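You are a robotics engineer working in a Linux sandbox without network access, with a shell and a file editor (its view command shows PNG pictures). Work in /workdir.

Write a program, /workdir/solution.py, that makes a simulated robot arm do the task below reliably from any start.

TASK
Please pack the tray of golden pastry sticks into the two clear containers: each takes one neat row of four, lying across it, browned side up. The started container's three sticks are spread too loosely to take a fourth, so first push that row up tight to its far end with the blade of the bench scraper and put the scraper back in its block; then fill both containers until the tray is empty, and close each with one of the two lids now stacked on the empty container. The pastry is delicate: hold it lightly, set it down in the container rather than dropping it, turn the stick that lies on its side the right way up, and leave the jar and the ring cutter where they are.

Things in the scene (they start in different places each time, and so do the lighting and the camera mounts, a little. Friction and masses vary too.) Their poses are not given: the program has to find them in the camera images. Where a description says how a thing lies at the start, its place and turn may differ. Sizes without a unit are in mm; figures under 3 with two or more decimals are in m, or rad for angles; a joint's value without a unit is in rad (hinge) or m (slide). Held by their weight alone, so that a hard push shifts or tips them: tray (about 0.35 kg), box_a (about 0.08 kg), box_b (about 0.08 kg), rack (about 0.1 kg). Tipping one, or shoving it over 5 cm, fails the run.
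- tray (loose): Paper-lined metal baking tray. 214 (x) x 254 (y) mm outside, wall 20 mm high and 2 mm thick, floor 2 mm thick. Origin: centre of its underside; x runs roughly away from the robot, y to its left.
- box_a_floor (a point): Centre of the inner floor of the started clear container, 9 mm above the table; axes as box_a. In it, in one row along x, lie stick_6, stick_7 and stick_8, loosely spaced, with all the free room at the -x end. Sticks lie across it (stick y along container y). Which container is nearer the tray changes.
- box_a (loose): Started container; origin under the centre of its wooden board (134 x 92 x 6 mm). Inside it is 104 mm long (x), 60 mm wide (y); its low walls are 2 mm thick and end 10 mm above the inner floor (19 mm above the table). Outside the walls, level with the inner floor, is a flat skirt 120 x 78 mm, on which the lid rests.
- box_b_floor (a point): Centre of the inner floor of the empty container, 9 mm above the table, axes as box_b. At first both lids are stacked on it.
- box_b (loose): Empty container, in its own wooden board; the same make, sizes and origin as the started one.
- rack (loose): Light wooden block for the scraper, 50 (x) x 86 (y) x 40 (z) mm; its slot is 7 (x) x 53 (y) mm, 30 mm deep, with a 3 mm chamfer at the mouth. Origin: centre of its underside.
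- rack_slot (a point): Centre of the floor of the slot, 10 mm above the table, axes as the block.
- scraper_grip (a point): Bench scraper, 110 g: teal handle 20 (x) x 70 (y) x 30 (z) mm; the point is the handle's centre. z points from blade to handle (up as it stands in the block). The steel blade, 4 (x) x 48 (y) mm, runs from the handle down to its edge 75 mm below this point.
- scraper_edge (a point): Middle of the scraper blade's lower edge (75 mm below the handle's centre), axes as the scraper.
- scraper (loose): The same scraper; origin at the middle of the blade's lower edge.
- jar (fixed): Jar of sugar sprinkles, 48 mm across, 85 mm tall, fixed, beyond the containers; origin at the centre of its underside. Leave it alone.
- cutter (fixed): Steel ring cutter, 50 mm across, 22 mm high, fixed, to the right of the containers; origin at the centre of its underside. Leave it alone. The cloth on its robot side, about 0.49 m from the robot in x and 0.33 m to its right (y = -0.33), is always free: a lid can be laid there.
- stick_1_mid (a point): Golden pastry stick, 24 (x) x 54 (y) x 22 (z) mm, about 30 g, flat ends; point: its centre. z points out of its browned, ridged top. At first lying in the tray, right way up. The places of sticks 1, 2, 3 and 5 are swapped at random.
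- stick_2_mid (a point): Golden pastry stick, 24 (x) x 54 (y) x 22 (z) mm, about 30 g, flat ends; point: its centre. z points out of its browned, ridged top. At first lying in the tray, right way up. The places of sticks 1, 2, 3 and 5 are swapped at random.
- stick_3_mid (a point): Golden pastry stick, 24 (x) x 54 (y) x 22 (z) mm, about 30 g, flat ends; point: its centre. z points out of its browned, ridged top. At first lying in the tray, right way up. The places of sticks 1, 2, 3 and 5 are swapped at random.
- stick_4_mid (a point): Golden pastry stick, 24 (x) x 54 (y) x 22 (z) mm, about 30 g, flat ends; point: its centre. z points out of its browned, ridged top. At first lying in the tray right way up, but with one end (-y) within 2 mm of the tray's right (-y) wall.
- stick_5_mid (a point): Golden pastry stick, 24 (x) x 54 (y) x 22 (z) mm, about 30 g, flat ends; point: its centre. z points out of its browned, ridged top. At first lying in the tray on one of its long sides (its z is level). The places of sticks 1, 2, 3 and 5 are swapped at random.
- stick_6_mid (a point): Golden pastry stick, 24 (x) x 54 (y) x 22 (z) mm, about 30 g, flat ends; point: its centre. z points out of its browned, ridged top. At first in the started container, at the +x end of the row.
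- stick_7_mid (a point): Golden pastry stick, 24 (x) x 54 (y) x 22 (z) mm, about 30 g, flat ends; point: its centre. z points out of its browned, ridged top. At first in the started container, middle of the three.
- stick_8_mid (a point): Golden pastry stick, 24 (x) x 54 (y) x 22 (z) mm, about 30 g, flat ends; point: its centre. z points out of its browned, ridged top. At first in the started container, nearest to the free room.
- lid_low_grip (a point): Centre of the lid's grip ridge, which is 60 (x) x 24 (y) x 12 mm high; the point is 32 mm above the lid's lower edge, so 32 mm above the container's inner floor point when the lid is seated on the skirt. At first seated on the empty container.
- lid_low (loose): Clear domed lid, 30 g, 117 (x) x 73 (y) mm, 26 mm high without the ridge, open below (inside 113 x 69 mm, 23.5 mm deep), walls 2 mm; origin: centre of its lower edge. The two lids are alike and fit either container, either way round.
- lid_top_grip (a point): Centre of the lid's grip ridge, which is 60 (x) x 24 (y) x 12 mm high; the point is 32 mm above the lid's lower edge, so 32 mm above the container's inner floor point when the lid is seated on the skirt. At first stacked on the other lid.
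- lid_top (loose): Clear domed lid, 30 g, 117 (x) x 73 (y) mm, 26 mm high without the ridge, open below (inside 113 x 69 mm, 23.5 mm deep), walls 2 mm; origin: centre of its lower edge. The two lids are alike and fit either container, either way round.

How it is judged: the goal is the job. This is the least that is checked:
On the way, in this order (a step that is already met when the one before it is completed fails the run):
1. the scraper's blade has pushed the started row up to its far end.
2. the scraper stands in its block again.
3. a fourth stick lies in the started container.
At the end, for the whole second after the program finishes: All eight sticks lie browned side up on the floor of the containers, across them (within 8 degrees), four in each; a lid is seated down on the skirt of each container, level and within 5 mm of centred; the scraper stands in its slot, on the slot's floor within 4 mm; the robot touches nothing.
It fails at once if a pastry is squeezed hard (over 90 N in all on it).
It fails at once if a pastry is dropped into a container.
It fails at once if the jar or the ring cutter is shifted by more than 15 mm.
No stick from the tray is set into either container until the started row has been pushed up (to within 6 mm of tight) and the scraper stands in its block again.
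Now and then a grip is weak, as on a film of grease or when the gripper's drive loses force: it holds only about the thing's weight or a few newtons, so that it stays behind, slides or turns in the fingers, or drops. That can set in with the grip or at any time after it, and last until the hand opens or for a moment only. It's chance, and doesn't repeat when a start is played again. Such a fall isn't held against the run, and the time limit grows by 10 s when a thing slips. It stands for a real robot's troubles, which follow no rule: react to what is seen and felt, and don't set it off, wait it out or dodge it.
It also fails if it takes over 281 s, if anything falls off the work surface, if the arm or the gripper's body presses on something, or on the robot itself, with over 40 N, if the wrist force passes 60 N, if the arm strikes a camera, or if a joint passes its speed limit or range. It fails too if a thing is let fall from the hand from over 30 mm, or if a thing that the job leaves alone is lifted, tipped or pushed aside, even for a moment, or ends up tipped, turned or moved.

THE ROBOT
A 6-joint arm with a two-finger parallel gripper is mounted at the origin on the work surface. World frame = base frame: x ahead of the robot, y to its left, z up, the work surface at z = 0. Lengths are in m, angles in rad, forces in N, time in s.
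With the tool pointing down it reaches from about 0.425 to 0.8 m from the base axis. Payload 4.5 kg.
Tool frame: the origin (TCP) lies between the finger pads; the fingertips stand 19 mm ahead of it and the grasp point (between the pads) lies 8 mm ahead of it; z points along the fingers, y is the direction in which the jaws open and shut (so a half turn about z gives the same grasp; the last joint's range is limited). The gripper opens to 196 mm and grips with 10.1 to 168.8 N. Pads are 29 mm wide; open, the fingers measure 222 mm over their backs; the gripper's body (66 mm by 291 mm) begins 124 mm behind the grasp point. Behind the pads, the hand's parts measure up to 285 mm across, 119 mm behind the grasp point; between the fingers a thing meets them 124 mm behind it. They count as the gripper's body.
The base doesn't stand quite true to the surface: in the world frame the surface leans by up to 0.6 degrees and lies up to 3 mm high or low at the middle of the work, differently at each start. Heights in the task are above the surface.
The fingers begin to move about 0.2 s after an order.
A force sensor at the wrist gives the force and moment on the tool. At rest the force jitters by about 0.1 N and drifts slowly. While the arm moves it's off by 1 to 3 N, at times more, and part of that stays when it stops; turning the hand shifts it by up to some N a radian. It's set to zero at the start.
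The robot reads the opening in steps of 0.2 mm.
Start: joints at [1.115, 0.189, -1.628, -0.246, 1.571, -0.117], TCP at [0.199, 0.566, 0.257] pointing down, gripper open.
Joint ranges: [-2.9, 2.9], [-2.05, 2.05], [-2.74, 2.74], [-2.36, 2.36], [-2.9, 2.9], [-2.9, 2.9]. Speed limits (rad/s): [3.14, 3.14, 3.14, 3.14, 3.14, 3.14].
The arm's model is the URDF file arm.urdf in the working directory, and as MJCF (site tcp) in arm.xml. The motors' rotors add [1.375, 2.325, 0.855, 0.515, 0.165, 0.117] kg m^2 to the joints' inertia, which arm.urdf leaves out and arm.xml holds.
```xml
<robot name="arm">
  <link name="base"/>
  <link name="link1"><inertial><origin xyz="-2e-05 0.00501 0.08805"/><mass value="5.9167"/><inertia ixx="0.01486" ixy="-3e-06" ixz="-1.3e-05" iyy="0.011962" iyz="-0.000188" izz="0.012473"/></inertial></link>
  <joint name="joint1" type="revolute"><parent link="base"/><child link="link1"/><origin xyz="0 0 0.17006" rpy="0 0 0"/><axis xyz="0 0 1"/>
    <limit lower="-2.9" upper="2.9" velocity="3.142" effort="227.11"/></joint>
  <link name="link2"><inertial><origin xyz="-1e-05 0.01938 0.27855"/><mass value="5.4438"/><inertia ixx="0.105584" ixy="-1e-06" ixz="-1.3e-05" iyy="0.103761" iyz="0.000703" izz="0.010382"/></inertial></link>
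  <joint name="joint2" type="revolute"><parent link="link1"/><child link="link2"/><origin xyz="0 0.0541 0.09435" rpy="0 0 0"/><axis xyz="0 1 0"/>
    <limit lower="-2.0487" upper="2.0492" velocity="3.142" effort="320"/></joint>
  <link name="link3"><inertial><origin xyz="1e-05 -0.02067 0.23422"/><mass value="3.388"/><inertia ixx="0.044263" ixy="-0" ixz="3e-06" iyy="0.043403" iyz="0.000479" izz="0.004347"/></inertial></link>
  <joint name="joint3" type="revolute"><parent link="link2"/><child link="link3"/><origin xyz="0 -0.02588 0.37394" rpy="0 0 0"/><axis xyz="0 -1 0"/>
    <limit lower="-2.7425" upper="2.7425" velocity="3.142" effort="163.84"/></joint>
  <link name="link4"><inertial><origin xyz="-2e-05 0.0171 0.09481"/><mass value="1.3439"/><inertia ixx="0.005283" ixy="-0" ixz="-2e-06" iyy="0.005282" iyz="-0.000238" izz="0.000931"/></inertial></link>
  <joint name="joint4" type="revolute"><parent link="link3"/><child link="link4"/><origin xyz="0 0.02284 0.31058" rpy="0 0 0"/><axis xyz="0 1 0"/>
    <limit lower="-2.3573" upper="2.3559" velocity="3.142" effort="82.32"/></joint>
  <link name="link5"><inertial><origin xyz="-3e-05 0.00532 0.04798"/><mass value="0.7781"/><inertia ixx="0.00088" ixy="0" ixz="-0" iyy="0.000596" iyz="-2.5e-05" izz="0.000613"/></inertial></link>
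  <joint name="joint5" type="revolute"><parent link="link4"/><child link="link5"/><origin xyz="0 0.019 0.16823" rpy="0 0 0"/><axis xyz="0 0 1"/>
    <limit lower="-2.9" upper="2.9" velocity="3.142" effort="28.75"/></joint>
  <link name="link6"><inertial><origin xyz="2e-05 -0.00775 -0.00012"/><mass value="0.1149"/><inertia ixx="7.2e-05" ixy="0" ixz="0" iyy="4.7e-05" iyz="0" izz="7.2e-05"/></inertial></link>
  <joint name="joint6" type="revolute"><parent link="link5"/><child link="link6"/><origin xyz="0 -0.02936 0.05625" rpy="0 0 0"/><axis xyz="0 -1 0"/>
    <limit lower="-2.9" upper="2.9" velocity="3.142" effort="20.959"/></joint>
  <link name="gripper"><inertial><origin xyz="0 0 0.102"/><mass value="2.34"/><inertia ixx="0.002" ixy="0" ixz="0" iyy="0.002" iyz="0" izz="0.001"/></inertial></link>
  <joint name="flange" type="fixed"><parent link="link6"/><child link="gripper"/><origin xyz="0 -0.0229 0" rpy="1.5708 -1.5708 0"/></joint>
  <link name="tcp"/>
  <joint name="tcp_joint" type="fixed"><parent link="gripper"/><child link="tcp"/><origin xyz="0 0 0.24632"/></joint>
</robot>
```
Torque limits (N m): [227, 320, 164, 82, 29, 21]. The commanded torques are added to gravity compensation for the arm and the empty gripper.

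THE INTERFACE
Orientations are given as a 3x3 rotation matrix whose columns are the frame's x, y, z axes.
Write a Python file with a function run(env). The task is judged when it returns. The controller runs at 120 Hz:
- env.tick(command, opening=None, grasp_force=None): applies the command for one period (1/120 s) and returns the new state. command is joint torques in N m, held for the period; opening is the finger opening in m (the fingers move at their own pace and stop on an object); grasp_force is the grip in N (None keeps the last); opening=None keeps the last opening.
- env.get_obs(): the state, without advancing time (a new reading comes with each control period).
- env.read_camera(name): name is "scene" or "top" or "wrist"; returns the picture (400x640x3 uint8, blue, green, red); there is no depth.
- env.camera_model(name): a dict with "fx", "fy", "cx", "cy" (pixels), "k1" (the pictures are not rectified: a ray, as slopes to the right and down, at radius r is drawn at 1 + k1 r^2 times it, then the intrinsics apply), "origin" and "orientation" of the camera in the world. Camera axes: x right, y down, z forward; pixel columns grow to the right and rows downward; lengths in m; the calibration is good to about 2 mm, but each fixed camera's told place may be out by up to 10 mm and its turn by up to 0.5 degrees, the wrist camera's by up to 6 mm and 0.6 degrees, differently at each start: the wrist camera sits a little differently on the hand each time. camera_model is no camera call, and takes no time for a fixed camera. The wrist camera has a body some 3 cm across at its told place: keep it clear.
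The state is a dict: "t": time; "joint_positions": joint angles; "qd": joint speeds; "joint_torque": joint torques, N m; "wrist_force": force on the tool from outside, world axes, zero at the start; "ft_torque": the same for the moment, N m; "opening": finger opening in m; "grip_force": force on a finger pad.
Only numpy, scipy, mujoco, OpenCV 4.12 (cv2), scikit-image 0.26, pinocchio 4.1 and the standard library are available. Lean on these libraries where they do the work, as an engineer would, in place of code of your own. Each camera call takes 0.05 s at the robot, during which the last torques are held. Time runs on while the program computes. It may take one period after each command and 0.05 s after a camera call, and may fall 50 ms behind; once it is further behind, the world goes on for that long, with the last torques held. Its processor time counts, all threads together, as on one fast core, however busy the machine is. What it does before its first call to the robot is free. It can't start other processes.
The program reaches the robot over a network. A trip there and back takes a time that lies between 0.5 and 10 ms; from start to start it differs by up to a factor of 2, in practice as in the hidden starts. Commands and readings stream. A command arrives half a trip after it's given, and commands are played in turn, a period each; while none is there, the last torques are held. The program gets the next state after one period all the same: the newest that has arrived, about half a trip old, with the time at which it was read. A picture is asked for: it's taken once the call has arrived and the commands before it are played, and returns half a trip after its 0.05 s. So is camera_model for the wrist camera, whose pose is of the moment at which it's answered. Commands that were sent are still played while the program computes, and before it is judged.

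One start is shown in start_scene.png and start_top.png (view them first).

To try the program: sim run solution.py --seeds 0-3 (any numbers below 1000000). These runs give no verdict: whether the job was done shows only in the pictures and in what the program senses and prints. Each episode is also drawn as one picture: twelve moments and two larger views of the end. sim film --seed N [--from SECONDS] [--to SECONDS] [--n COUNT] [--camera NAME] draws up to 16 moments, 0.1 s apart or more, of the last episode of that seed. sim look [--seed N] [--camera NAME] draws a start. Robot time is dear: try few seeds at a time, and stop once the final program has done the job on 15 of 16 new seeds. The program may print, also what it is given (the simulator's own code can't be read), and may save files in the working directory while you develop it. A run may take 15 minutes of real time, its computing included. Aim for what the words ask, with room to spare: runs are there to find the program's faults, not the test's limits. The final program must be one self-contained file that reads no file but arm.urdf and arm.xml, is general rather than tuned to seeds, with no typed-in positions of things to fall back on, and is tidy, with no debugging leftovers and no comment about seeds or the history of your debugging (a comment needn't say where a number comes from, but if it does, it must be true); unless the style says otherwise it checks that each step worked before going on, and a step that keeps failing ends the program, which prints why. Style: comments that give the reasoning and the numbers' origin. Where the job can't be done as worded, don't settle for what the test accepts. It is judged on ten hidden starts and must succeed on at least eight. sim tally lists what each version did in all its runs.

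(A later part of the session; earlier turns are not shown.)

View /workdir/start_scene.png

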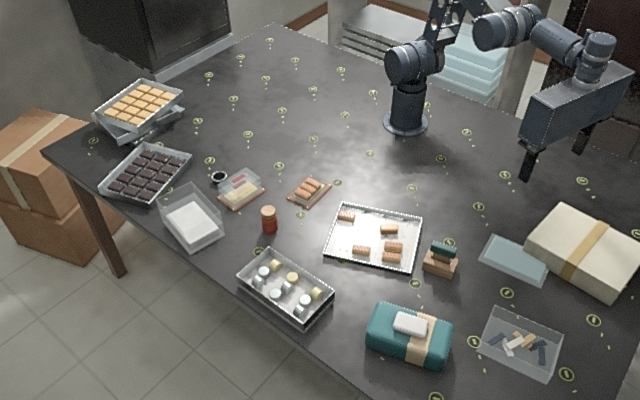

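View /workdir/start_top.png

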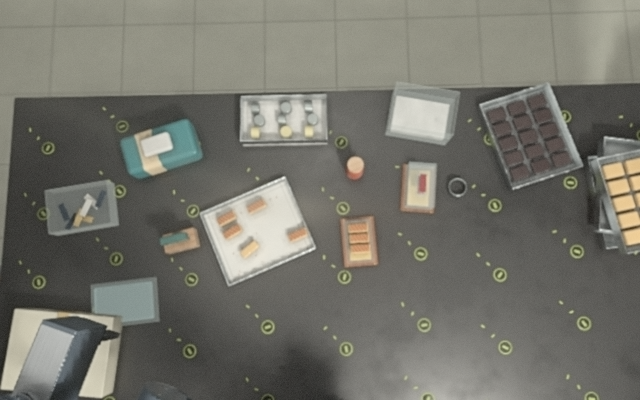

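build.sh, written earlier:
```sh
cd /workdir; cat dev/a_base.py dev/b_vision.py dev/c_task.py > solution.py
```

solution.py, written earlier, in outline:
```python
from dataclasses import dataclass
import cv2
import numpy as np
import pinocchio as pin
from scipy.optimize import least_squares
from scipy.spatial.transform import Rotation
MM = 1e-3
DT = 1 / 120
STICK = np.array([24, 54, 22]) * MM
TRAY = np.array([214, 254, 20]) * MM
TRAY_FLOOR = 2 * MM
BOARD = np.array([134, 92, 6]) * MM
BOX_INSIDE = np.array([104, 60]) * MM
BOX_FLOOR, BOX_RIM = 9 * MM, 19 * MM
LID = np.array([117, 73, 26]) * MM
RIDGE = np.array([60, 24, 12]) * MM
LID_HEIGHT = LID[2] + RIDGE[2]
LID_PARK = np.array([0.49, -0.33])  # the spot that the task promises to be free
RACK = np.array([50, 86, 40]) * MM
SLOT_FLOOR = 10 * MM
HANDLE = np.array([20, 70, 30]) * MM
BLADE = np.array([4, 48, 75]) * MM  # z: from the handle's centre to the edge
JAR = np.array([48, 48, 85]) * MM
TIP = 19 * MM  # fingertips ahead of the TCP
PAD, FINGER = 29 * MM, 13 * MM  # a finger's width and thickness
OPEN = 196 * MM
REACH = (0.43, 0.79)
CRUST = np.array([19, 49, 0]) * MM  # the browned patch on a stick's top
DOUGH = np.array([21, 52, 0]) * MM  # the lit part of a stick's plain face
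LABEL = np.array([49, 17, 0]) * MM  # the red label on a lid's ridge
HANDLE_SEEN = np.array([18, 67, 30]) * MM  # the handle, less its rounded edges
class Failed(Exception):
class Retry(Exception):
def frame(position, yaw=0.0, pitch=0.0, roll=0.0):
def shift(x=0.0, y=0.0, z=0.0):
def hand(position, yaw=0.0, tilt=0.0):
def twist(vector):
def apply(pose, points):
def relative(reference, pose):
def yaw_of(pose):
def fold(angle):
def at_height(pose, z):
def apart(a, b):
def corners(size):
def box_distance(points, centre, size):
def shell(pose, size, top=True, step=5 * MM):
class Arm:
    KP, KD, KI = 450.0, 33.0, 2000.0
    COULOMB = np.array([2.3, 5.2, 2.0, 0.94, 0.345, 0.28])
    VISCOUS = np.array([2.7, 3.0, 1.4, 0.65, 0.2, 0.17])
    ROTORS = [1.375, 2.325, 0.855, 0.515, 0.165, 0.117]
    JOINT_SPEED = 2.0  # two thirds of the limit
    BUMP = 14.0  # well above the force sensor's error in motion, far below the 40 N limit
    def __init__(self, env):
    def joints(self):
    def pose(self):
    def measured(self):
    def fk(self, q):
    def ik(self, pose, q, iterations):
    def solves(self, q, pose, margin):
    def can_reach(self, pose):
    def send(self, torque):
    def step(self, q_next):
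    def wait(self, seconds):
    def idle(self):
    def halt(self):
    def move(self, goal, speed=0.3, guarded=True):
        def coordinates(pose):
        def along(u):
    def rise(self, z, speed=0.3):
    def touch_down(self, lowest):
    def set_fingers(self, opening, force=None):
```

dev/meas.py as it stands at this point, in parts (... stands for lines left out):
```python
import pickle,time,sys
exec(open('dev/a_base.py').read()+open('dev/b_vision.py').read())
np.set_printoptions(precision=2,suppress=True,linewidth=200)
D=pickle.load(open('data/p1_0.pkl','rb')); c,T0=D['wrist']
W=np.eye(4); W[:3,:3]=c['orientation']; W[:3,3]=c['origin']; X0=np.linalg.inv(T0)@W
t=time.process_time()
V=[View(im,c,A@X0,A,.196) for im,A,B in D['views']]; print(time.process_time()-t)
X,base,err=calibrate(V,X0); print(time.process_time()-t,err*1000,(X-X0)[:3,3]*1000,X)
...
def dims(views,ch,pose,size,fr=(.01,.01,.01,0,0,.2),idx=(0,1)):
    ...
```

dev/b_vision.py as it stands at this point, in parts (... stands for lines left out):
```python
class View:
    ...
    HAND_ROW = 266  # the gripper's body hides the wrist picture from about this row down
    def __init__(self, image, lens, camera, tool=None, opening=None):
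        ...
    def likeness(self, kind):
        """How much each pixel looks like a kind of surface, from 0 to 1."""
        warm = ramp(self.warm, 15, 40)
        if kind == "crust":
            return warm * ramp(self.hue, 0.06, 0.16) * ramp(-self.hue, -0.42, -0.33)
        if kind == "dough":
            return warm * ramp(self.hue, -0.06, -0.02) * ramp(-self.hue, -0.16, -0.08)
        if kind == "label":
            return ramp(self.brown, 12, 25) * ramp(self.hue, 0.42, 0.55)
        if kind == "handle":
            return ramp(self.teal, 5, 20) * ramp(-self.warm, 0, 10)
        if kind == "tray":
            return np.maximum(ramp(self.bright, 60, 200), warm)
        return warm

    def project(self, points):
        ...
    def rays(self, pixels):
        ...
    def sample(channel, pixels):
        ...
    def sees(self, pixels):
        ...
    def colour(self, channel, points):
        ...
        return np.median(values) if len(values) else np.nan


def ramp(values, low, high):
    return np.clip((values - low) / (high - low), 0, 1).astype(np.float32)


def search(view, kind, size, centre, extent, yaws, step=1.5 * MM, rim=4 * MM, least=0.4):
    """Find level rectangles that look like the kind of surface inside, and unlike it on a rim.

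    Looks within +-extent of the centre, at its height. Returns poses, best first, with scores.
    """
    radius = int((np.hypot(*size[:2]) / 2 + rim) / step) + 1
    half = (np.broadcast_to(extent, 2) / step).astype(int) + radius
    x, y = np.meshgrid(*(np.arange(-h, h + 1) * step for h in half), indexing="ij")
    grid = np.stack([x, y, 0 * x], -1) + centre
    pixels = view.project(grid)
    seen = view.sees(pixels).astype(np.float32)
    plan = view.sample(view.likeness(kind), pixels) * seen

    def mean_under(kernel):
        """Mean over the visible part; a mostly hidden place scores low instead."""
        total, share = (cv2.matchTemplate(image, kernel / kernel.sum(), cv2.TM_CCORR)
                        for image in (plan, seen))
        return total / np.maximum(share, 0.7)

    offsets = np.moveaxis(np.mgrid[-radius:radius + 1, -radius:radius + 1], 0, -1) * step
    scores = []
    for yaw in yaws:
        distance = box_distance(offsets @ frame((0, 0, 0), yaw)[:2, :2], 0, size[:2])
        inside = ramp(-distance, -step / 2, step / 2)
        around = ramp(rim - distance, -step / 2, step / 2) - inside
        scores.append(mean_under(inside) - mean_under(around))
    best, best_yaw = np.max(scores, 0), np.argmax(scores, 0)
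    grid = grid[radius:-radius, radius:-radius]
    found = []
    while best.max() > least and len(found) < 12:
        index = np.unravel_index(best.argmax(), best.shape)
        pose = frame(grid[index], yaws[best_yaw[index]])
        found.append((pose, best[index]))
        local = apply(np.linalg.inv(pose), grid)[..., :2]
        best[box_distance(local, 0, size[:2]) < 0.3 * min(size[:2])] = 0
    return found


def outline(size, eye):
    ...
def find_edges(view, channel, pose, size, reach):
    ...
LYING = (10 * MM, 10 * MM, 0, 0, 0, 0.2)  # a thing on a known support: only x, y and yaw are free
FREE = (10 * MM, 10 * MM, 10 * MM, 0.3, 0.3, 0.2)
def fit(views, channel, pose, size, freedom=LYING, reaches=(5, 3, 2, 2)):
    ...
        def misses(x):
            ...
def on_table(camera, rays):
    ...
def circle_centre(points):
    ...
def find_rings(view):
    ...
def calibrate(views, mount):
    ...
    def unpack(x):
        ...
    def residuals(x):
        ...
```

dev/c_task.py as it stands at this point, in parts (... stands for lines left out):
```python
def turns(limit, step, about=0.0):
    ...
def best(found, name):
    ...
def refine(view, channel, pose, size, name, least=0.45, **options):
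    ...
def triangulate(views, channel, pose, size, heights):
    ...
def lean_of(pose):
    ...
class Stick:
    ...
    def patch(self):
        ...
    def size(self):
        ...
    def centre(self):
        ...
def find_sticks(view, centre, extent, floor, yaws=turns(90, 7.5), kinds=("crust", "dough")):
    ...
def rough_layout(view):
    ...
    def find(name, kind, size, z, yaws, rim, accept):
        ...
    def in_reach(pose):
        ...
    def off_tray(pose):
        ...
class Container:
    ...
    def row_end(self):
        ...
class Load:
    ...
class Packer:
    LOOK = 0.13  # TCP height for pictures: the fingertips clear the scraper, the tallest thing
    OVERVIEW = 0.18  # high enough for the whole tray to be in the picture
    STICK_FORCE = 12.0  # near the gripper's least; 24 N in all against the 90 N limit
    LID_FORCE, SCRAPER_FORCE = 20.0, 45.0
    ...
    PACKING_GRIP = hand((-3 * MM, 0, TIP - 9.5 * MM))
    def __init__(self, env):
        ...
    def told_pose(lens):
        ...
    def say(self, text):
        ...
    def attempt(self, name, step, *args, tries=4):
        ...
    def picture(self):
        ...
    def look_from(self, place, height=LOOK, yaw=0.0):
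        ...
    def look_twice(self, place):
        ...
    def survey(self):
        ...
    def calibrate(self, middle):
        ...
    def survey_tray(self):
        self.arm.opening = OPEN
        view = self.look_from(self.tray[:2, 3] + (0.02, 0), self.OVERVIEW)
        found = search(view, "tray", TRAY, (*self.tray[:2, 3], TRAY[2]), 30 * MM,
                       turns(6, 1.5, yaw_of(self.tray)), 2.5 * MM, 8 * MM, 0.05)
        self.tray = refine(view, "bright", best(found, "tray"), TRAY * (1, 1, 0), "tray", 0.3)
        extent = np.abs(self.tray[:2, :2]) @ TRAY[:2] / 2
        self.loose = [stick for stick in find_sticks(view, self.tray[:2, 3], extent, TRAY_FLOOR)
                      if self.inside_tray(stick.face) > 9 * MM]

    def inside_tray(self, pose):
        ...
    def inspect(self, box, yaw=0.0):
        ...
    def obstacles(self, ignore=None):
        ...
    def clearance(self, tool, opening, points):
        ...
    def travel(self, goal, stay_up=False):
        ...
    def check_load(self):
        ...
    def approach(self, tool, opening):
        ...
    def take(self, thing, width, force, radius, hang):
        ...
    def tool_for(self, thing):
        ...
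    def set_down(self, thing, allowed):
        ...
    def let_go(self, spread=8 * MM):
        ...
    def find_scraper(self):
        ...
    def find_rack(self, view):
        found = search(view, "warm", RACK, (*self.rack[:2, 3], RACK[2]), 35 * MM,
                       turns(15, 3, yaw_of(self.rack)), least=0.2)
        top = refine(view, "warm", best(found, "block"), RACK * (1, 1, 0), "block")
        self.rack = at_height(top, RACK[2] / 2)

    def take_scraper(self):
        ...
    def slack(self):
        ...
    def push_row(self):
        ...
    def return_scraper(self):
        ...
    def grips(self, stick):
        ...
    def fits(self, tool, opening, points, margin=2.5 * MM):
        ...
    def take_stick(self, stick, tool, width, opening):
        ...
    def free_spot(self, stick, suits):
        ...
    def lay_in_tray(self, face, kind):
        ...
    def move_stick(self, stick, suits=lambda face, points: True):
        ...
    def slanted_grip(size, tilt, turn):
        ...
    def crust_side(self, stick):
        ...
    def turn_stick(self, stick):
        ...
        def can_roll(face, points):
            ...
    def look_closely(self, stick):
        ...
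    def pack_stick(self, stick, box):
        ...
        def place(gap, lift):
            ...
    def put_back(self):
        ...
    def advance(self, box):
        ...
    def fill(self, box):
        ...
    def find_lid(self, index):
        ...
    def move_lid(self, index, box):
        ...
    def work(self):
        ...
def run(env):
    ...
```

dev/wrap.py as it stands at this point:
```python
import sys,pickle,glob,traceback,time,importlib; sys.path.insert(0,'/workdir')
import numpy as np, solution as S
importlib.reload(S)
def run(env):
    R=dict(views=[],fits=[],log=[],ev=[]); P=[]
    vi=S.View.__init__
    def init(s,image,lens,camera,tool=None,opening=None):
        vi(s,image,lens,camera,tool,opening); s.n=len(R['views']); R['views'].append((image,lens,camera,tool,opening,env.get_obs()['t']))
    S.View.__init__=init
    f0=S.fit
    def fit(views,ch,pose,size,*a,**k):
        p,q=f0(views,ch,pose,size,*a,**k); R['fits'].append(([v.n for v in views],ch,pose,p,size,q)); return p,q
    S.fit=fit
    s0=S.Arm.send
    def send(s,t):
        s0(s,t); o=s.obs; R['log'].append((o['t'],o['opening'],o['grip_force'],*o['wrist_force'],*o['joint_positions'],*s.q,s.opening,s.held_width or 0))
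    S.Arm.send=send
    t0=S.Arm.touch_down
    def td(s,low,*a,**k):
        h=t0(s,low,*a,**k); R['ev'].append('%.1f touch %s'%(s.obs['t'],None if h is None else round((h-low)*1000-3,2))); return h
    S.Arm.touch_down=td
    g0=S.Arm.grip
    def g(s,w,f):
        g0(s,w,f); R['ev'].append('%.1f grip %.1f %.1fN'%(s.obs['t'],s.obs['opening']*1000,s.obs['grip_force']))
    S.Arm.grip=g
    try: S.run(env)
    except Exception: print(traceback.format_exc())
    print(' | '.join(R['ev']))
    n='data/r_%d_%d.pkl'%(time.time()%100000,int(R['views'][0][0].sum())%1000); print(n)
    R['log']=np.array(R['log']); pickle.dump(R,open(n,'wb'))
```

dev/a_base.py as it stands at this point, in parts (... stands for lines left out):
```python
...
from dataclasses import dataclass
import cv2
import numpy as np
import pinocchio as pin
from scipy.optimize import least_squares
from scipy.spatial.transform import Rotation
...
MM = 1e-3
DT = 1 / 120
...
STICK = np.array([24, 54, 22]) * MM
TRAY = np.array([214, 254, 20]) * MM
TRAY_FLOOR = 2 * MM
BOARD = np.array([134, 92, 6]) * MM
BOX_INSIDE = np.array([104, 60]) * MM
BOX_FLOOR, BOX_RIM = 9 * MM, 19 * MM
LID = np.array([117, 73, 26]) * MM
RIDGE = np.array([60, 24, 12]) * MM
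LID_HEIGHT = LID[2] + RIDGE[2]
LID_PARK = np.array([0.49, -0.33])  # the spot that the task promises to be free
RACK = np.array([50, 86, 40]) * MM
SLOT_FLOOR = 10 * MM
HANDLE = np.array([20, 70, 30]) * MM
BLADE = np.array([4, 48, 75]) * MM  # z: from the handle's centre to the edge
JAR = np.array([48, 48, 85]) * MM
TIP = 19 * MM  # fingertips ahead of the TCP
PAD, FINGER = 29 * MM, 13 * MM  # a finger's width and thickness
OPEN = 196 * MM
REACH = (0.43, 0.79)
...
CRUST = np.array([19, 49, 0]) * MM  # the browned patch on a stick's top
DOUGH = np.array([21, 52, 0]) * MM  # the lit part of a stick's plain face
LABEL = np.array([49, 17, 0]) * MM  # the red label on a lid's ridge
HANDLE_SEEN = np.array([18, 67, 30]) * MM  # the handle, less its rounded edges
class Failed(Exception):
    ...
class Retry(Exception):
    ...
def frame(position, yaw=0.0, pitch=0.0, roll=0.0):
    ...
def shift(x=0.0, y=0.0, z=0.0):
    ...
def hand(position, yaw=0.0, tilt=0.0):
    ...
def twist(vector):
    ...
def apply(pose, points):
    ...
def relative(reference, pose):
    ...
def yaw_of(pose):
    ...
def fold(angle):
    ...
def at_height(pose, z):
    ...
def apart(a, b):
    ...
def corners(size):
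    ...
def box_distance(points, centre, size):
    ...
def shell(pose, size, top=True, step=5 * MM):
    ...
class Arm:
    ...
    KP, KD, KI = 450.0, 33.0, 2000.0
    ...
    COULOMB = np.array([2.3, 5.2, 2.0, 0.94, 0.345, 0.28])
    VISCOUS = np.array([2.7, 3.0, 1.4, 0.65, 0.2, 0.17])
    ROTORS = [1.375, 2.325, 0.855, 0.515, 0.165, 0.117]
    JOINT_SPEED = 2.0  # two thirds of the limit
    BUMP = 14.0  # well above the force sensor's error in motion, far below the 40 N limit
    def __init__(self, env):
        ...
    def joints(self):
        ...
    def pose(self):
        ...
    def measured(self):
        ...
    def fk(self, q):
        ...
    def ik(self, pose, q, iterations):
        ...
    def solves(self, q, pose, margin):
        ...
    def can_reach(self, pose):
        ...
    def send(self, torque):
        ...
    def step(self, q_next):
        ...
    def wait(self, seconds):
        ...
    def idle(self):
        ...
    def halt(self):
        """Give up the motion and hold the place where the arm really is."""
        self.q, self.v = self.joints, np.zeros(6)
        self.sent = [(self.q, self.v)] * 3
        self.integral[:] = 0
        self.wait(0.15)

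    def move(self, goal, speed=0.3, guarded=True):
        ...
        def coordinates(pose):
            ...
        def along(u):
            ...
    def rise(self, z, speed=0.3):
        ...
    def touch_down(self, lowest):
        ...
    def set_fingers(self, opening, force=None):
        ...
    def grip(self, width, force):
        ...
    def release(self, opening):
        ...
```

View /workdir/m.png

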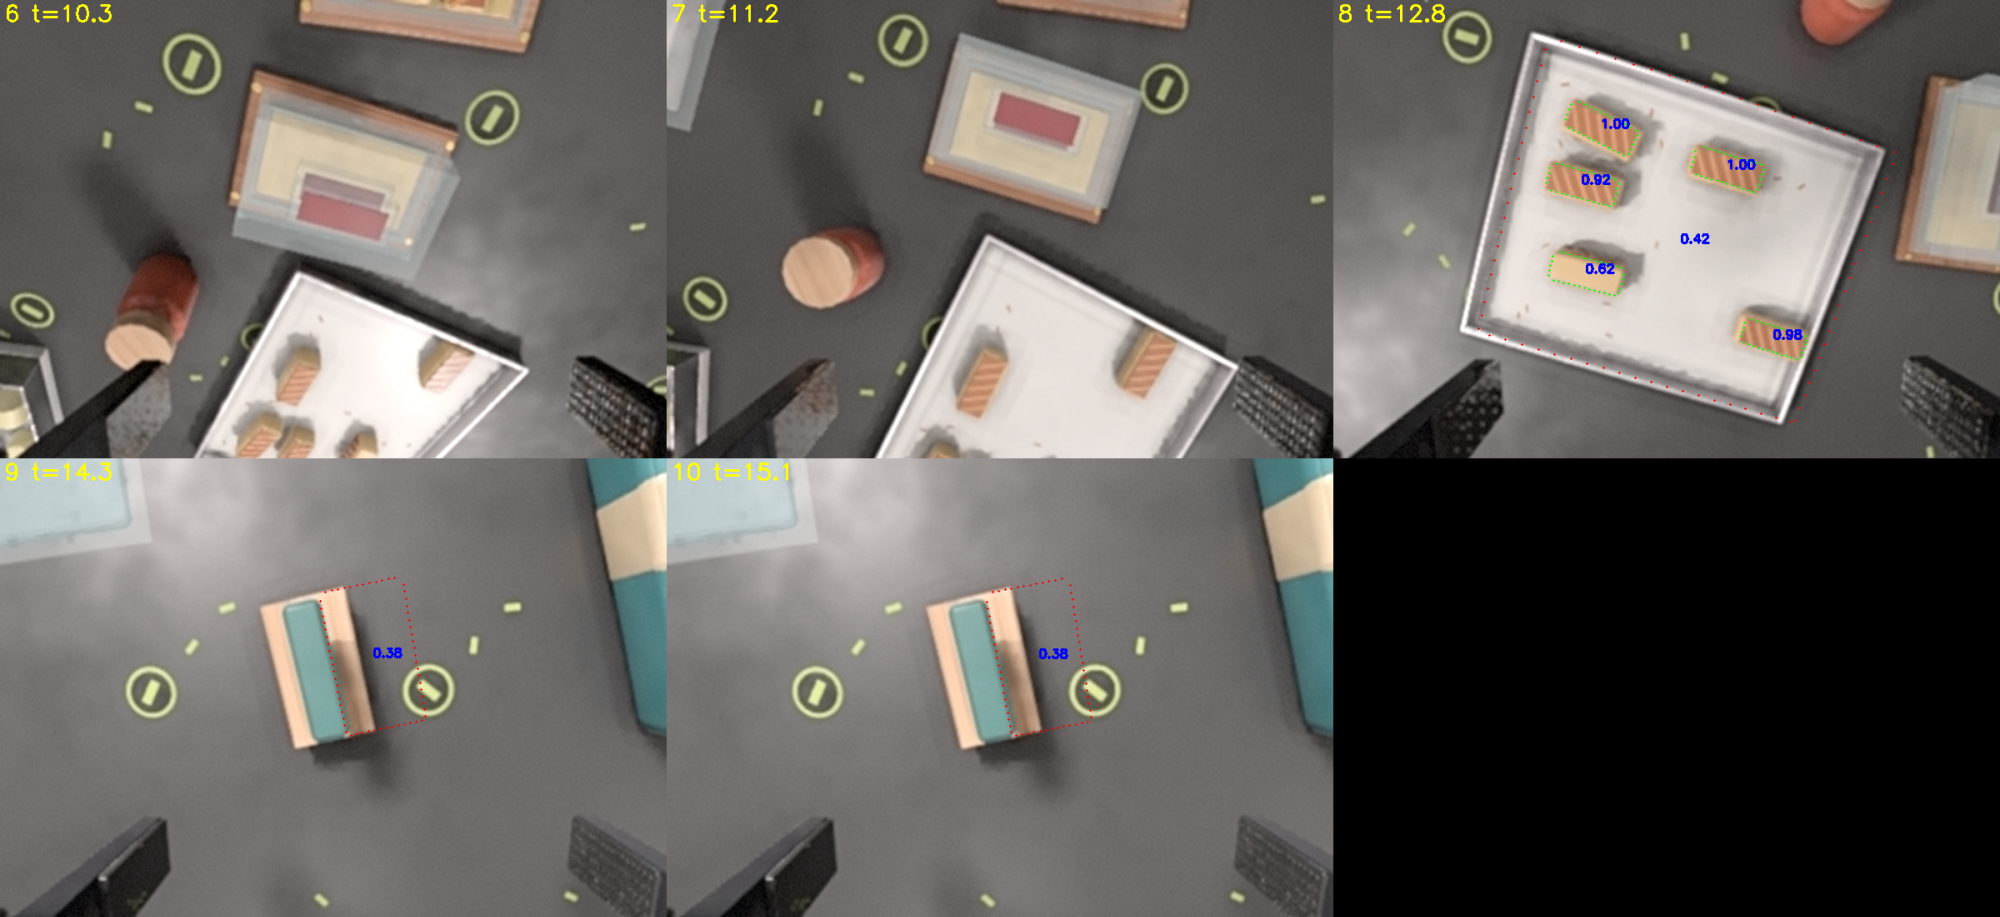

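```bash
cd /workdir; python3 - <<'EOF'
b=open('dev/b_vision.py').read()
b=b.replace('''        warm = ramp(self.warm, 15, 40)
''','''        warm = ramp(self.warm, 15, 40) * ramp(self.hue, -0.4, -0.2)  # less the table's green marks
''')
b=b.replace('''        if kind == "tray":
''','''        if kind == "block":
            return np.maximum(warm, self.likeness("handle"))
        if kind == "rim":  # a thin bright line, which glare on the table never is
            return ramp(cv2.morphologyEx(self.bright, cv2.MORPH_TOPHAT, np.ones((7, 7))), 5, 50)
        if kind == "tray":
''')
b=b.replace("rim=4 * MM, least=0.4):","rim=4 * MM, least=0.4,\n           band=1.0):")
b=b.replace('''    Looks within +-extent of the centre, at its height. Returns poses, best first, with scores.
''','''    Looks within +-extent of the centre, at its height; of the inside only a band along the
    border counts. Returns poses, best first, with their scores.
''')
b=b.replace('''- inside
        scores''','''- inside
        inside *= ramp(band + distance, -step / 2, step / 2)
        scores''')
open('dev/b_vision.py','w').write(b)
c=open('dev/c_task.py').read()
c=c.replace('''search(view, "warm", RACK,''','''search(view, "block", RACK,''')
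c=c.replace('''        found = search(view, "tray", TRAY, (*self.tray[:2, 3], TRAY[2]), 30 * MM,
                       turns(6, 1.5, yaw_of(self.tray)), 2.5 * MM, 8 * MM, 0.05)
        self.tray = refine(view, "bright", best(found, "tray"), TRAY * (1, 1, 0), "tray", 0.3)
''','''        found = search(view, "rim", TRAY, (*self.tray[:2, 3], TRAY[2]), 30 * MM,
                       turns(5, 1, yaw_of(self.tray)), least=0.15, band=3 * MM)
        self.tray = refine(view, "bright", best(found, "tray"), TRAY * (1, 1, 0), "tray",
                           reaches=(2, 2))
''')
open('dev/c_task.py','w').write(c)
EOF
sh dev/build.sh; cat > dev/t.py <<'EOF'
import sys,pickle,time; sys.path.insert(0,'/workdir')
from solution import *
R=pickle.load(open('data/r_25649_896.pkl','rb')); V=[View(*v[:5]) for v in R['views']]
p=R['fits'][0][3]; t=time.process_time()
F=search(V[8],'rim',TRAY,(*p[:2,3],.02),.03,turns(5,1,yaw_of(p)),least=.15,band=.003); print(time.process_time()-t,[(f[0][:2,3],f[1]) for f in F]); print(fit([V[8]],'bright',F[0][0],TRAY*(1,1,0),reaches=(2,2)))
p=R['fits'][-1][3]
F=search(V[9],'block',RACK,(*p[:2,3],.04),.035,turns(15,3,yaw_of(p)),least=.2); print([(f[0][:2,3],f[1]) for f in F]); print(fit([V[9]],'warm',F[0][0],RACK*(1,1,0)))
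EOF
python3 dev/t.py;  sim run dev/wrap.py --seeds 0
```

```text
0.11890245100000008 [(array([0.52444039, 0.07056398]), np.float32(0.33966914))]
(array([[ 0.95327352,  0.3021086 ,  0.        ,  0.52310614],
       [-0.3021086 ,  0.95327352,  0.        ,  0.07199709],
       [ 0.        ,  0.        ,  1.        ,  0.02      ],
       [ 0.        ,  0.        ,  0.        ,  1.        ]]), np.float64(0.5))
[(array([0.53590326, 0.43478295]), np.float32(0.64493406))]
(array([[ 0.97486735, -0.2227861 ,  0.        ,  0.5361523 ],
       [ 0.2227861 ,  0.97486735,  0.        ,  0.43555968],
       [ 0.        ,  0.        ,  1.        ,  0.04      ],
       [ 0.        ,  0.        ,  0.        ,  1.        ]]), np.float64(0.5461538461538461))
seed 0: stopped at 18.91 s: the force at the wrist passed 60 N (18.91 s, 0.88 s of it while the program computed)
  peaks (forces smoothed over 0.04 s; joint_speed as a share of its limit): {'wrist_N': 60.45, 'joint_speed': 0.63}
  printed:
     11.2 s  calibrated to 0.37 mm
seed 0 drawn, picture: /workdir/pics/film_4_0.png
1 run
```

```bash
cd /workdir; ls data/r_*; sim film --seed 0 --from 15.5 --to 18.9 --n 12 --camera wrist
```

```text
data/r_25649_896.pkl
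picture: /workdir/pics/part_0_0.png
```

View /workdir/pics/part_0_0.png

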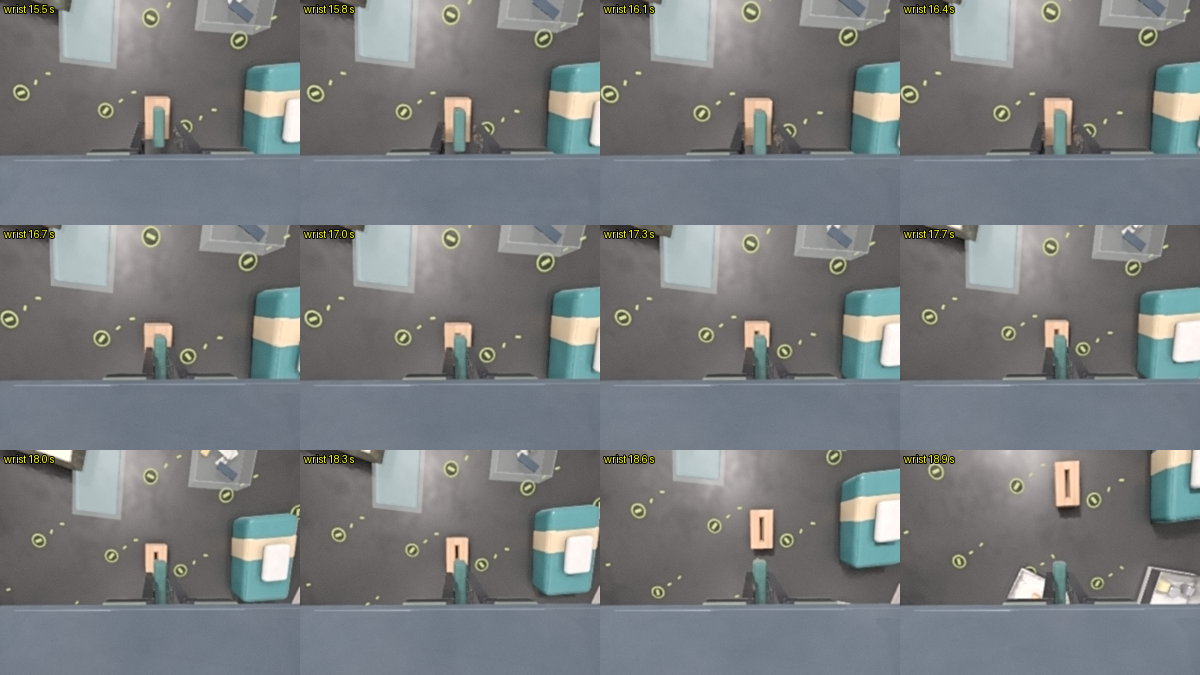

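```bash
cd /workdir; python3 - <<'EOF'
w=open('dev/wrap.py').read()
w=w.replace("except Exception: print(traceback.format_exc())","except BaseException: print(traceback.format_exc()[-600:])")
w=w.replace("    try: S.run(env)","""    h0=S.Arm.halt
    def halt(s):
        if abs(s.v).max()>.1:
            print('HALT',s.obs['t'],s.v); print(np.round(np.array(R['log'][-25:])[:,:6],3)); 
        h0(s)
    S.Arm.halt=halt
    try: S.run(env)""")
open('dev/wrap.py','w').write(w)
a=open('dev/a_base.py').read()
a=a.replace('''        """Give up the motion and hold the place where the arm really is."""
''','''        """Brake, gently enough for the wrist, and hold the place where the arm really is."""
        speed = self.v
        for share in np.linspace(1, 0, int(np.abs(speed).max() / (8 * DT)) + 1)[1:]:  # 8 rad/s^2
            self.step(self.q + speed * share * DT)
''')
open('dev/a_base.py','w').write(a)
EOF
sh dev/build.sh; python3 - <<'EOF'
import pickle,numpy as np
np.set_printoptions(precision=2,suppress=True,linewidth=200)
R=pickle.load(open('/workdir/data/r_25649_896.pkl','rb')); L=R['log']
print(np.c_[L[:,:6],1000*(L[:,6:12]-L[:,12:18])][60:330:6]); print(np.sort(np.diff(L[:,0]))[-20:])
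EOF
```

```text
[[  1.12   0.2    0.    -2.89   3.25   0.45   4.29   3.28   4.9    1.61  -0.03  -1.2 ]
 [  1.17   0.2    0.    -0.67   2.05  -0.65   5.04   3.59   5.37   1.74   0.02  -1.17]
 [  1.22   0.2    0.     0.37   2.96  -1.41   5.98   3.78   5.62   1.8    0.02  -1.11]
 [  1.27   0.2    0.    -2.15   2.36   0.09   6.85   3.86   5.69   1.93  -0.02  -0.94]
 [  1.32   0.2    0.    -3.38   1.78  -0.77   7.76   3.74   5.63   1.92   0.02  -0.76]
 [  1.37   0.2    0.    -0.83   4.83  -1.44   8.48   3.44   5.4    1.95  -0.06  -0.54]
 [  1.42   0.2    0.    -1.52   1.2   -2.28   9.29   2.98   5.06   2.01  -0.07  -0.28]
 [  1.47   0.2    0.     0.2    0.64  -0.73   9.83   2.3    4.43   2.04  -0.03  -0.09]
 [  1.52   0.2    0.     1.42   2.6   -0.61  10.31   1.59   3.79   2.16  -0.03   0.06]
 [  1.57   0.2    0.    -0.87   0.17   0.26  10.5    0.74   3.06   2.3   -0.02   0.14]
 [  1.62   0.2    0.     0.21   1.48   1.32  10.48  -0.26   2.29   2.44  -0.04   0.52]
 [  1.67   0.2    0.     2.44  -2.38   0.02  10.14  -1.18   1.42   2.47  -0.02   0.73]
 [  1.72   0.2    0.     2.49   1.35  -0.57   9.81  -1.99   0.59   2.51  -0.03   0.3 ]
 [  1.77   0.2    0.     1.5    1.66  -1.19   9.29  -2.64  -0.21   2.37  -0.04  -0.41]
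 [  1.82   0.2    0.     1.73  -1.35  -1.55   8.55  -3.2   -0.97   2.12  -0.01  -0.81]
 [  1.87   0.2    0.     3.64  -2.97  -0.44   7.73  -3.41  -1.58   1.8   -0.05  -0.91]
 [  1.92   0.2    0.     4.33  -2.91  -0.06   6.95  -3.4   -1.94   1.53  -0.06  -1.  ]
 [  1.97   0.2    0.     4.37  -4.56  -1.08   6.13  -3.42  -2.12   1.29  -0.1   -1.02]
 [  2.02   0.2    0.     2.94  -3.54  -0.31   5.33  -3.1   -2.12   1.07  -0.04  -0.99]
 [  2.07   0.2    0.     3.28  -4.35  -0.94   4.52  -2.82  -2.     0.82  -0.09  -0.87]
 [  2.12   0.2    0.     2.03  -3.99   0.76   3.72  -2.43  -1.7    0.71  -0.01  -0.82]
 [  2.17   0.2    0.     2.2   -3.37  -1.23   2.94  -2.02  -1.43   0.52  -0.02  -0.63]
 [  2.22   0.2    0.     1.38  -4.48  -0.4    2.32  -1.52  -1.13   0.46  -0.04  -0.49]
 [  2.27   0.2    0.     2.27  -2.64   0.29   1.71  -1.11  -0.85   0.33  -0.04  -0.4 ]
 [  2.32   0.2    0.     2.33  -2.05   0.91   1.12  -0.76  -0.52   0.26  -0.01  -0.28]
 [  2.37   0.2    0.     1.85  -2.75  -0.94   0.78  -0.43  -0.26   0.18  -0.04  -0.17]
 [  2.42   0.2    0.     1.76  -2.09  -0.66   0.61  -0.3   -0.14   0.29  -0.04  -0.21]
 [  2.47   0.2    0.     1.16  -1.16  -0.43   0.47  -0.22  -0.14   0.31  -0.05  -0.24]
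 [  2.52   0.2    0.     1.13  -1.34  -0.55   0.47  -0.28  -0.17   0.35  -0.01  -0.31]
 [  2.57   0.2    0.     1.26  -1.51  -0.43   0.53  -0.25  -0.14   0.28   0.02  -0.31]
 [  2.62   0.2    0.     1.31  -1.32  -0.5    0.47  -0.27  -0.11   0.34   0.05  -0.25]
 [  2.73   0.2    0.     1.29  -0.04  -0.52   0.65  -0.29  -0.37  -0.08   0.02  -0.04]
 [  2.78   0.2    0.     1.72   1.67  -1.3    1.41  -0.29  -1.4   -2.2    0.06   1.14]
 [  2.83   0.2    0.     1.01   3.12  -0.16   2.53  -0.57  -2.68  -4.98   0.15   2.5 ]
 [  2.88   0.2    0.     1.15   1.65   0.15   3.67  -0.74  -3.97  -7.44   0.35   3.67]
 [  2.93   0.2    0.     1.34   3.51   0.26   4.56  -1.07  -5.14  -9.53   0.23   4.5 ]
 [  2.98   0.2    0.     0.9    0.24   0.43   5.29  -1.72  -6.38 -10.85   0.66   5.09]
 [  3.03   0.2    0.     1.94  -0.36   2.73   5.46  -2.68  -7.3  -11.43   1.28   5.3 ]
 [  3.08   0.2    0.     2.55   2.2    1.6    5.4   -3.48  -8.   -11.43   1.99   5.14]
 [  3.13   0.2    0.     1.04  -1.59   0.05   4.97  -4.12  -8.27 -10.73   2.64   4.68]
 [  3.18   0.2    0.     1.34  -3.92  -1.47   4.44  -4.27  -8.06  -9.69   2.97   4.02]
 [  3.23   0.2    0.     2.54  -4.95  -1.89   3.69  -4.06  -7.33  -8.32   2.89   3.3 ]
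 [  3.28   0.2    0.     2.62  -5.44  -1.29   3.01  -3.43  -6.15  -6.7    2.54   2.54]
 [  3.33   0.2    0.     2.35  -6.21  -1.82   2.22  -2.49  -4.56  -5.04   1.9    1.87]
 [  3.38   0.2    0.     1.56  -5.63  -1.99   1.5   -1.55  -2.8   -3.21   1.25   1.28]]
[0.01 0.01 0.01 0.01 0.03 0.07 0.07 0.07 0.07 0.07 0.07 0.07 0.07 0.07 0.07 0.08 0.08 0.11 0.17 0.6 ]
```

```bash
cd /workdir; time sim run dev/wrap.py --seeds 0
```

```text
seed 0: stopped at 18.57 s: the force at the wrist passed 60 N (18.57 s, 0.85 s of it while the program computed)
  peaks (forces smoothed over 0.04 s; joint_speed as a share of its limit): {'wrist_N': 66.18, 'joint_speed': 0.63}
  printed:
     11.3 s  calibrated to 0.38 mm
    HALT 18.4333 [-0.2992582  -0.3033581  -0.46865052 -0.16391608  0.00085061 -0.23822412]
    [[ 1.8233e+01  2.0000e-02  4.4970e+01 -9.4300e-01  1.3940e+00 -1.5615e+01]
     [ 1.8242e+01  2.0000e-02  4.4975e+01  7.3400e-01  3.3160e+00  5.4550e+00]
     [ 1.8250e+01  2.0000e-02  4.4974e+01 -5.3480e+00 -1.9450e+00  8.6040e+00]
     [ 1.8258e+01  2.0000e-02  4.4970e+01 -3.6100e+00 -4.9200e-01 -1.6472e+01]
     [ 1.8267e+01  2.0000e-02  4.4972e+01  3.3880e+00  5.0120e+00 -6.4940e+00]
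     [ 1.8275e+01  2.0000e-02  4.4978e+01 -1.1430e+00  1.1770e+00  1.7030e+01]
     [ 1.8283e+01  2.0000e-02  4.4969e+01 -5.2450e+00 -2.7670e+00 -6.7880e+00]
     [ 1.8292e+01  2.0000e-02  4.4970e+01  2.4240e+00  3.6420e+00 -1.8698e+01]
     [ 1.8300e+01  2.0000e-02  4.4977e+01  3.7610e+00  4.4890e+00  1.4353e+01]
     [ 1.8308e+01  2.0000e-02  4.4972e+01 -6.4190e+00 -3.2390e+00  1.0012e+01]
     [ 1.8317e+01  2.0000e-02  4.4967e+01 -2.7680e+00  6.9100e-01 -2.4493e+01]
     [ 1.8325e+01  2.0000e-02  4.4973e+01  6.0630e+00  7.3710e+00 -2.6700e-01]
     [ 1.8333e+01  2.0000e-02  4.4981e+01 -2.6360e+00 -1.1800e-01  2.5208e+01]
     [ 1.8342e+01  2.0000e-02  4.4970e+01 -8.0360e+00 -3.5000e+00 -1.4673e+01]
     [ 1.8350e+01  2.0000e-02  4.4967e+01  4.7490e+00  6.3510e+00 -2.1232e+01]
     [ 1.8358e+01  2.0000e-02  4.4984e+01  3.0170e+00  4.6780e+00  2.6961e+01]
     [ 1.8367e+01  2.0000e-02  4.4957e+01 -4.1640e+00 -2.1890e+00  1.0900e+01]
     [ 1.8375e+01  2.0000e-02  4.4958e+01 -3.5510e+00  8.5400e-01 -3.5503e+01]
     [ 1.8383e+01  2.0000e-02  4.4974e+01  1.0534e+01  1.0103e+01  9.5940e+00]
     [ 1.8392e+01  2.0000e-02  4.4993e+01 -6.9220e+00 -2.4470e+00  3.1637e+01]
     [ 1.8400e+01  2.0000e-02  4.4898e+01 -9.2730e+00 -3.1110e+00 -2.5897e+01]
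     [ 1.8408e+01  2.0000e-02  4.4966e+01  4.5910e+00  6.3040e+00 -2.7048e+01]
     [ 1.8417e+01  2.0000e-02  4.5008e+01  1.1760e+00  5.2870e+00  4.0897e+01]
     [ 1.8425e+01  2.0000e-02  4.5013e+01 -7.6400e+00 -2.5590e+00  9.9800e+00]
     [ 1.8433e+01  2.0000e-02  4.4956e+01 -9.6020e+00 -1.8190e+00 -5.6062e+01]]
    n * direction)
                  ^^^^^^^^^^^^^^^^^^^^^^^^^^^^^^^^^^^^^^^^^^^^^^^^^^^^^^^^^^^^^^^
      File "/workdir/dev/wrap.py", line 16, in send
        s0(s,t); o=s.obs; R['log'].append((o['t'],o['opening'],o['grip_force'],*o['wrist_force'],*o['joint_positions'],*s.q,s.opening,s.held_width or 0))
        ~~^^^^^
      File "/workdir/solution.py", line 200, in send
        self.obs = self.env.tick(torque, self.opening, self.grip_force)
                   ~~~~~~~~~~~~~^^^^^^^^^^^^^^^^^^^^^^^^^^^^^^^^^^^^^^^
    Over: ended
    
    16.7 grip 19.7 45.0N
    data/r_25940_896.pkl
seed 0 drawn, picture: /workdir/pics/film_5_0.png
1 run

real	0m19.134s
user	0m0.027s
sys	0m0.004s
```

```bash
cd /workdir; python3 - <<'EOF'
import pickle,numpy as np
np.set_printoptions(precision=2,suppress=True,linewidth=200)
R=pickle.load(open('/workdir/data/r_25940_896.pkl','rb')); L=R['log']
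hp=lambda x: x[2:]-2*x[1:-1]+x[:-2]
F=hp(L[:,3:6]); Q=hp(L[:,6:12])*14400; C=hp(hp(L[:,12:18]))*14400
for i in range(0,len(F)-40,36): print('%.2f'%L[i,0],F[i:i+36].std(0),hp(Q[i:i+36]).std(0),C[i:i+36].std(0), L[i,1])
print(np.c_[L[2:,0],Q][-30:])
EOF
```

```text
0.01 [0.32 0.41 0.62] [2.84 3.33 3.34 2.66 3.72 2.95] [0.01 0.01 0.01 0.01 0.   0.  ] 0.19656
0.94 [1.02 0.92 1.02] [4.32 3.34 3.6  2.29 3.25 2.  ] [0. 0. 0. 0. 0. 0.] 0.19593000000000002
1.24 [1.12 1.28 1.47] [3.98 2.47 3.26 2.35 3.64 3.34] [0. 0. 0. 0. 0. 0.] 0.19593000000000002
1.54 [1.32 1.4  1.16] [3.2  3.7  3.33 2.79 2.46 3.46] [0. 0. 0. 0. 0. 0.] 0.19593000000000002
1.84 [1.24 1.13 1.47] [2.54 3.42 3.67 2.96 3.17 4.97] [0. 0. 0. 0. 0. 0.] 0.19593000000000002
2.14 [0.61 0.8  0.57] [2.99 3.38 3.19 3.95 3.57 3.31] [0. 0. 0. 0. 0. 0.] 0.19593000000000002
2.44 [0.37 0.36 0.3 ] [2.93 3.53 3.43 3.68 2.98 2.72] [0.04 0.01 0.03 0.07 0.   0.04] 0.19593000000000002
2.81 [1.26 1.18 1.21] [3.37 2.05 2.59 2.7  2.69 3.42] [0.01 0.01 0.   0.01 0.   0.01] 0.19593000000000002
3.11 [1.   0.74 1.68] [3.61 2.46 3.96 3.2  2.59 3.02] [0.   0.01 0.01 0.   0.01 0.  ] 0.19593000000000002
3.41 [0.57 0.57 0.59] [2.94 1.8  3.22 3.34 3.56 3.31] [0.03 0.03 0.06 0.06 0.02 0.02] 0.19593000000000002
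3.71 [0.45 0.34 0.6 ] [3.33 2.45 3.18 2.82 3.73 3.6 ] [0.   0.   0.01 0.01 0.   0.01] 0.19593000000000002
4.07 [0.66 0.78 0.59] [3.92 2.83 3.58 2.84 3.43 3.01] [0. 0. 0. 0. 0. 0.] 0.19593000000000002
4.37 [0.93 0.98 0.76] [3.27 2.35 2.67 2.69 2.46 3.12] [0. 0. 0. 0. 0. 0.] 0.19593000000000002
4.67 [0.93 0.91 1.47] [2.94 3.82 4.03 2.74 3.06 2.37] [0. 0. 0. 0. 0. 0.] 0.19593000000000002
4.97 [0.92 0.82 2.16] [3.57 2.57 2.8  4.63 3.46 3.46] [0. 0. 0. 0. 0. 0.] 0.19593000000000002
5.27 [1.21 0.71 3.29] [3.16 3.22 3.25 3.68 2.99 3.12] [0.   0.   0.01 0.01 0.   0.02] 0.19593000000000002
5.57 [0.41 0.56 0.87] [3.46 2.95 2.51 3.01 2.16 3.31] [0.08 0.04 0.1  0.1  0.09 0.09] 0.19593000000000002
5.92 [1.27 1.2  1.89] [3.21 3.2  2.69 3.57 3.99 3.56] [0.02 0.01 0.02 0.03 0.03 0.02] 0.19593000000000002
6.22 [0.58 1.08 1.  ] [2.74 1.91 3.1  2.24 2.92 2.14] [0.1  0.01 0.01 0.03 0.11 0.11] 0.19593000000000002
6.53 [0.69 0.59 0.55] [2.6  3.58 2.68 2.85 2.72 3.13] [0.05 0.01 0.07 0.1  0.09 0.05] 0.19593000000000002
6.88 [1.2  0.67 1.15] [2.99 3.05 2.49 2.57 3.78 2.89] [0.01 0.01 0.03 0.02 0.01 0.01] 0.19593000000000002
7.18 [0.67 0.85 0.69] [3.76 3.48 4.19 2.51 2.25 3.57] [0.05 0.01 0.08 0.12 0.08 0.05] 0.19593000000000002
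7.48 [0.29 0.25 0.27] [4.28 3.67 2.95 2.41 3.08 2.5 ] [0.   0.   0.   0.   0.   0.01] 0.19593000000000002
7.84 [0.45 0.5  0.63] [3.48 2.21 2.72 3.13 3.98 3.4 ] [0. 0. 0. 0. 0. 0.] 0.19593000000000002
8.14 [0.81 0.63 0.65] [3.32 2.69 3.35 4.31 2.9  3.1 ] [0. 0. 0. 0. 0. 0.] 0.19593000000000002
8.44 [0.68 0.78 0.71] [3.17 3.64 3.5  3.24 2.07 3.36] [0. 0. 0. 0. 0. 0.] 0.19593000000000002
8.74 [0.89 0.73 1.35] [2.13 2.75 2.84 3.12 3.65 2.51] [0. 0. 0. 0. 0. 0.] 0.19593000000000002
9.04 [0.82 0.64 1.2 ] [2.5  2.77 3.3  2.48 3.39 2.99] [0. 0. 0. 0. 0. 0.] 0.19593000000000002
9.34 [1.13 0.65 1.74] [3.24 3.67 3.52 3.71 4.4  3.  ] [0. 0. 0. 0. 0. 0.] 0.19593000000000002
9.64 [0.99 0.47 2.12] [2.43 4.66 4.74 3.55 2.83 2.92] [0. 0. 0. 0. 0. 0.] 0.19593000000000002
9.94 [0.96 0.56 1.61] [2.81 3.62 2.72 3.21 3.5  4.08] [0.   0.   0.   0.   0.   0.01] 0.19593000000000002
10.24 [0.48 0.6  0.53] [3.25 3.29 2.8  2.24 3.   3.07] [0.05 0.06 0.1  0.12 0.04 0.07] 0.19593000000000002
10.61 [0.79 0.92 1.12] [2.3  2.99 3.71 3.01 3.11 3.91] [0.02 0.01 0.01 0.01 0.02 0.01] 0.19593000000000002
10.91 [0.39 1.01 0.44] [2.78 2.62 2.53 3.9  3.81 3.86] [0.07 0.01 0.03 0.05 0.08 0.07] 0.19593000000000002
11.21 [0.44 0.45 0.75] [2.99 3.33 2.28 2.86 3.11 2.9 ] [0.   0.01 0.01 0.   0.   0.04] 0.19593000000000002
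11.63 [0.95 0.89 0.91] [3.57 3.69 2.94 3.31 3.36 3.18] [0. 0. 0. 0. 0. 0.] 0.19593000000000002
11.93 [1.01 0.98 1.02] [2.59 3.81 3.32 4.05 4.23 3.2 ] [0. 0. 0. 0. 0. 0.] 0.19593000000000002
12.23 [0.56 0.68 0.67] [2.93 2.51 3.47 1.94 4.07 3.2 ] [0. 0. 0. 0. 0. 0.] 0.19593000000000002
12.53 [0.38 0.32 0.36] [3.58 2.77 3.77 2.46 2.64 3.82] [0.03 0.02 0.01 0.01 0.   0.05] 0.19593000000000002
13.12 [1.04 0.93 0.72] [3.17 3.01 3.89 3.37 3.62 3.6 ] [0. 0. 0. 0. 0. 0.] 0.19593000000000002
13.43 [1.08 1.26 1.09] [2.04 3.61 3.78 5.76 3.11 2.58] [0. 0. 0. 0. 0. 0.] 0.19593000000000002
13.72 [1.16 1.33 1.35] [3.61 2.83 3.55 2.85 3.31 3.55] [0. 0. 0. 0. 0. 0.] 0.19593000000000002
14.03 [0.63 0.5  1.33] [2.34 3.23 3.27 2.35 3.73 4.25] [0.04 0.03 0.04 0.01 0.   0.06] 0.19593000000000002
14.38 [0.72 0.7  1.21] [2.68 3.8  2.17 3.72 3.21 2.93] [0.01 0.01 0.01 0.   0.   0.01] 0.19593000000000002
14.68 [0.99 1.08 2.51] [4.68 4.63 2.99 4.22 3.71 2.01] [0.04 0.03 0.08 0.1  0.   0.04] 0.18396
14.98 [0.67 0.57 1.67] [2.65 3.15 2.87 2.91 3.78 3.66] [0.   0.05 0.05 0.1  0.   0.  ] 0.11865
15.28 [0.32 0.27 0.71] [4.15 2.6  2.61 4.12 2.14 1.66] [0.   0.01 0.01 0.01 0.   0.  ] 0.05292
15.58 [1.23 1.1  4.71] [4.06 3.99 4.14 4.11 3.6  3.37] [0. 0. 0. 0. 0. 0.] 0.04599
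15.88 [ 3.19  2.58 11.57] [4.08 4.5  3.94 4.18 3.23 2.44] [0.   0.01 0.01 0.01 0.   0.  ] 0.04599
16.18 [0.32 0.39 0.2 ] [2.07 3.39 4.71 3.38 2.7  3.09] [0. 0. 0. 0. 0. 0.] 0.04599
16.48 [0.26 0.32 0.6 ] [2.69 3.72 2.67 3.97 2.85 4.33] [0.   0.01 0.   0.01 0.   0.  ] 0.04242
16.78 [0.78 0.89 3.04] [3.07 2.57 2.57 3.12 3.48 4.06] [0. 0. 0. 0. 0. 0.] 0.01974
17.08 [ 5.11  4.06 17.86] [3.11 6.71 3.95 6.34 3.65 2.63] [0. 0. 0. 0. 0. 0.] 0.01974
17.38 [ 3.7   3.52 13.15] [2.95 5.63 5.11 5.85 2.72 2.83] [0.   0.06 0.06 0.12 0.   0.  ] 0.01974
17.68 [ 5.11  4.3  15.51] [2.9  6.19 5.04 6.48 2.78 3.2 ] [0.   0.04 0.09 0.13 0.   0.  ] 0.01974
17.98 [ 4.65  4.22 17.51] [3.36 6.05 5.25 6.16 2.81 2.11] [0. 0. 0. 0. 0. 0.] 0.01974
[[ 18.32  -0.68  -6.46  -2.26  -6.07   1.18   0.65]
 [ 18.33  -1.97  -0.83  -5.17   5.95  -1.06  -1.48]
 [ 18.34  -0.08   8.57   1.63   2.39   0.82   0.48]
 [ 18.35  -0.74  -8.3    2.53  -8.49  -0.57  -1.41]
 [ 18.36  -0.47  -4.32  -6.31   1.63  -0.28   0.03]
 [ 18.37  -1.52   7.3   -2.04   4.94  -0.38  -1.61]
 [ 18.38  -0.28   0.24   4.72  -2.47   0.63  -1.25]
 [ 18.38  -1.9  -10.75  -3.37  -7.05   1.12   0.68]
 [ 18.39   0.8    3.94  -4.55   9.41  -2.4   -1.33]
 [ 18.4   -2.41   6.73  -0.85  -0.54   2.5    0.56]
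 [ 18.41  -0.56  -8.88   5.21 -11.98  -1.02  -2.86]
 [ 18.42  -0.57  -5.1   -5.28   6.73  -0.08   1.43]
 [ 18.43  -1.17  11.34  -6.74   6.14  -0.88  -1.9 ]
 [ 18.43  -1.58  -2.54   9.79  -6.33   1.4   -0.66]
 [ 18.44  -0.15 -14.76  -2.91  -9.18   0.24  -0.99]
 [ 18.45   0.98  13.    -6.67  15.49  -3.83   1.66]
 [ 18.46   5.9   14.62  15.46   2.4    3.01   4.13]
 [ 18.47   5.5   -9.44  14.55 -15.3    1.67   3.85]
 [ 18.48   2.93  -0.54  -2.56  14.76  -1.71   5.23]
 [ 18.48   7.2   23.8    4.68   9.92   0.53   3.95]
 [ 18.49   5.84  -0.05  19.26  -7.69   0.     3.92]
 [ 18.5    5.25 -10.9    4.61  -3.68  -0.52   7.08]
 [ 18.51   4.93  18.63  -1.34  20.66  -0.23  -0.5 ]
 [ 18.52  -0.11  13.81  10.11   0.78   1.08  -1.04]
 [ 18.52  -1.91 -21.36   5.99 -20.93   0.13   0.12]
 [ 18.53   0.14  -1.09 -11.88  16.24  -0.45   0.89]
 [ 18.54   0.07  21.87  -1.21  12.27   0.15  -0.15]
 [ 18.55  -1.6   -9.85  11.63 -22.72  -1.21  -0.98]
 [ 18.56  -0.82 -21.96 -10.13  -1.67  -0.23   0.58]
 [ 18.57   1.57  20.38 -14.47  20.54  -0.38  -0.02]]
```

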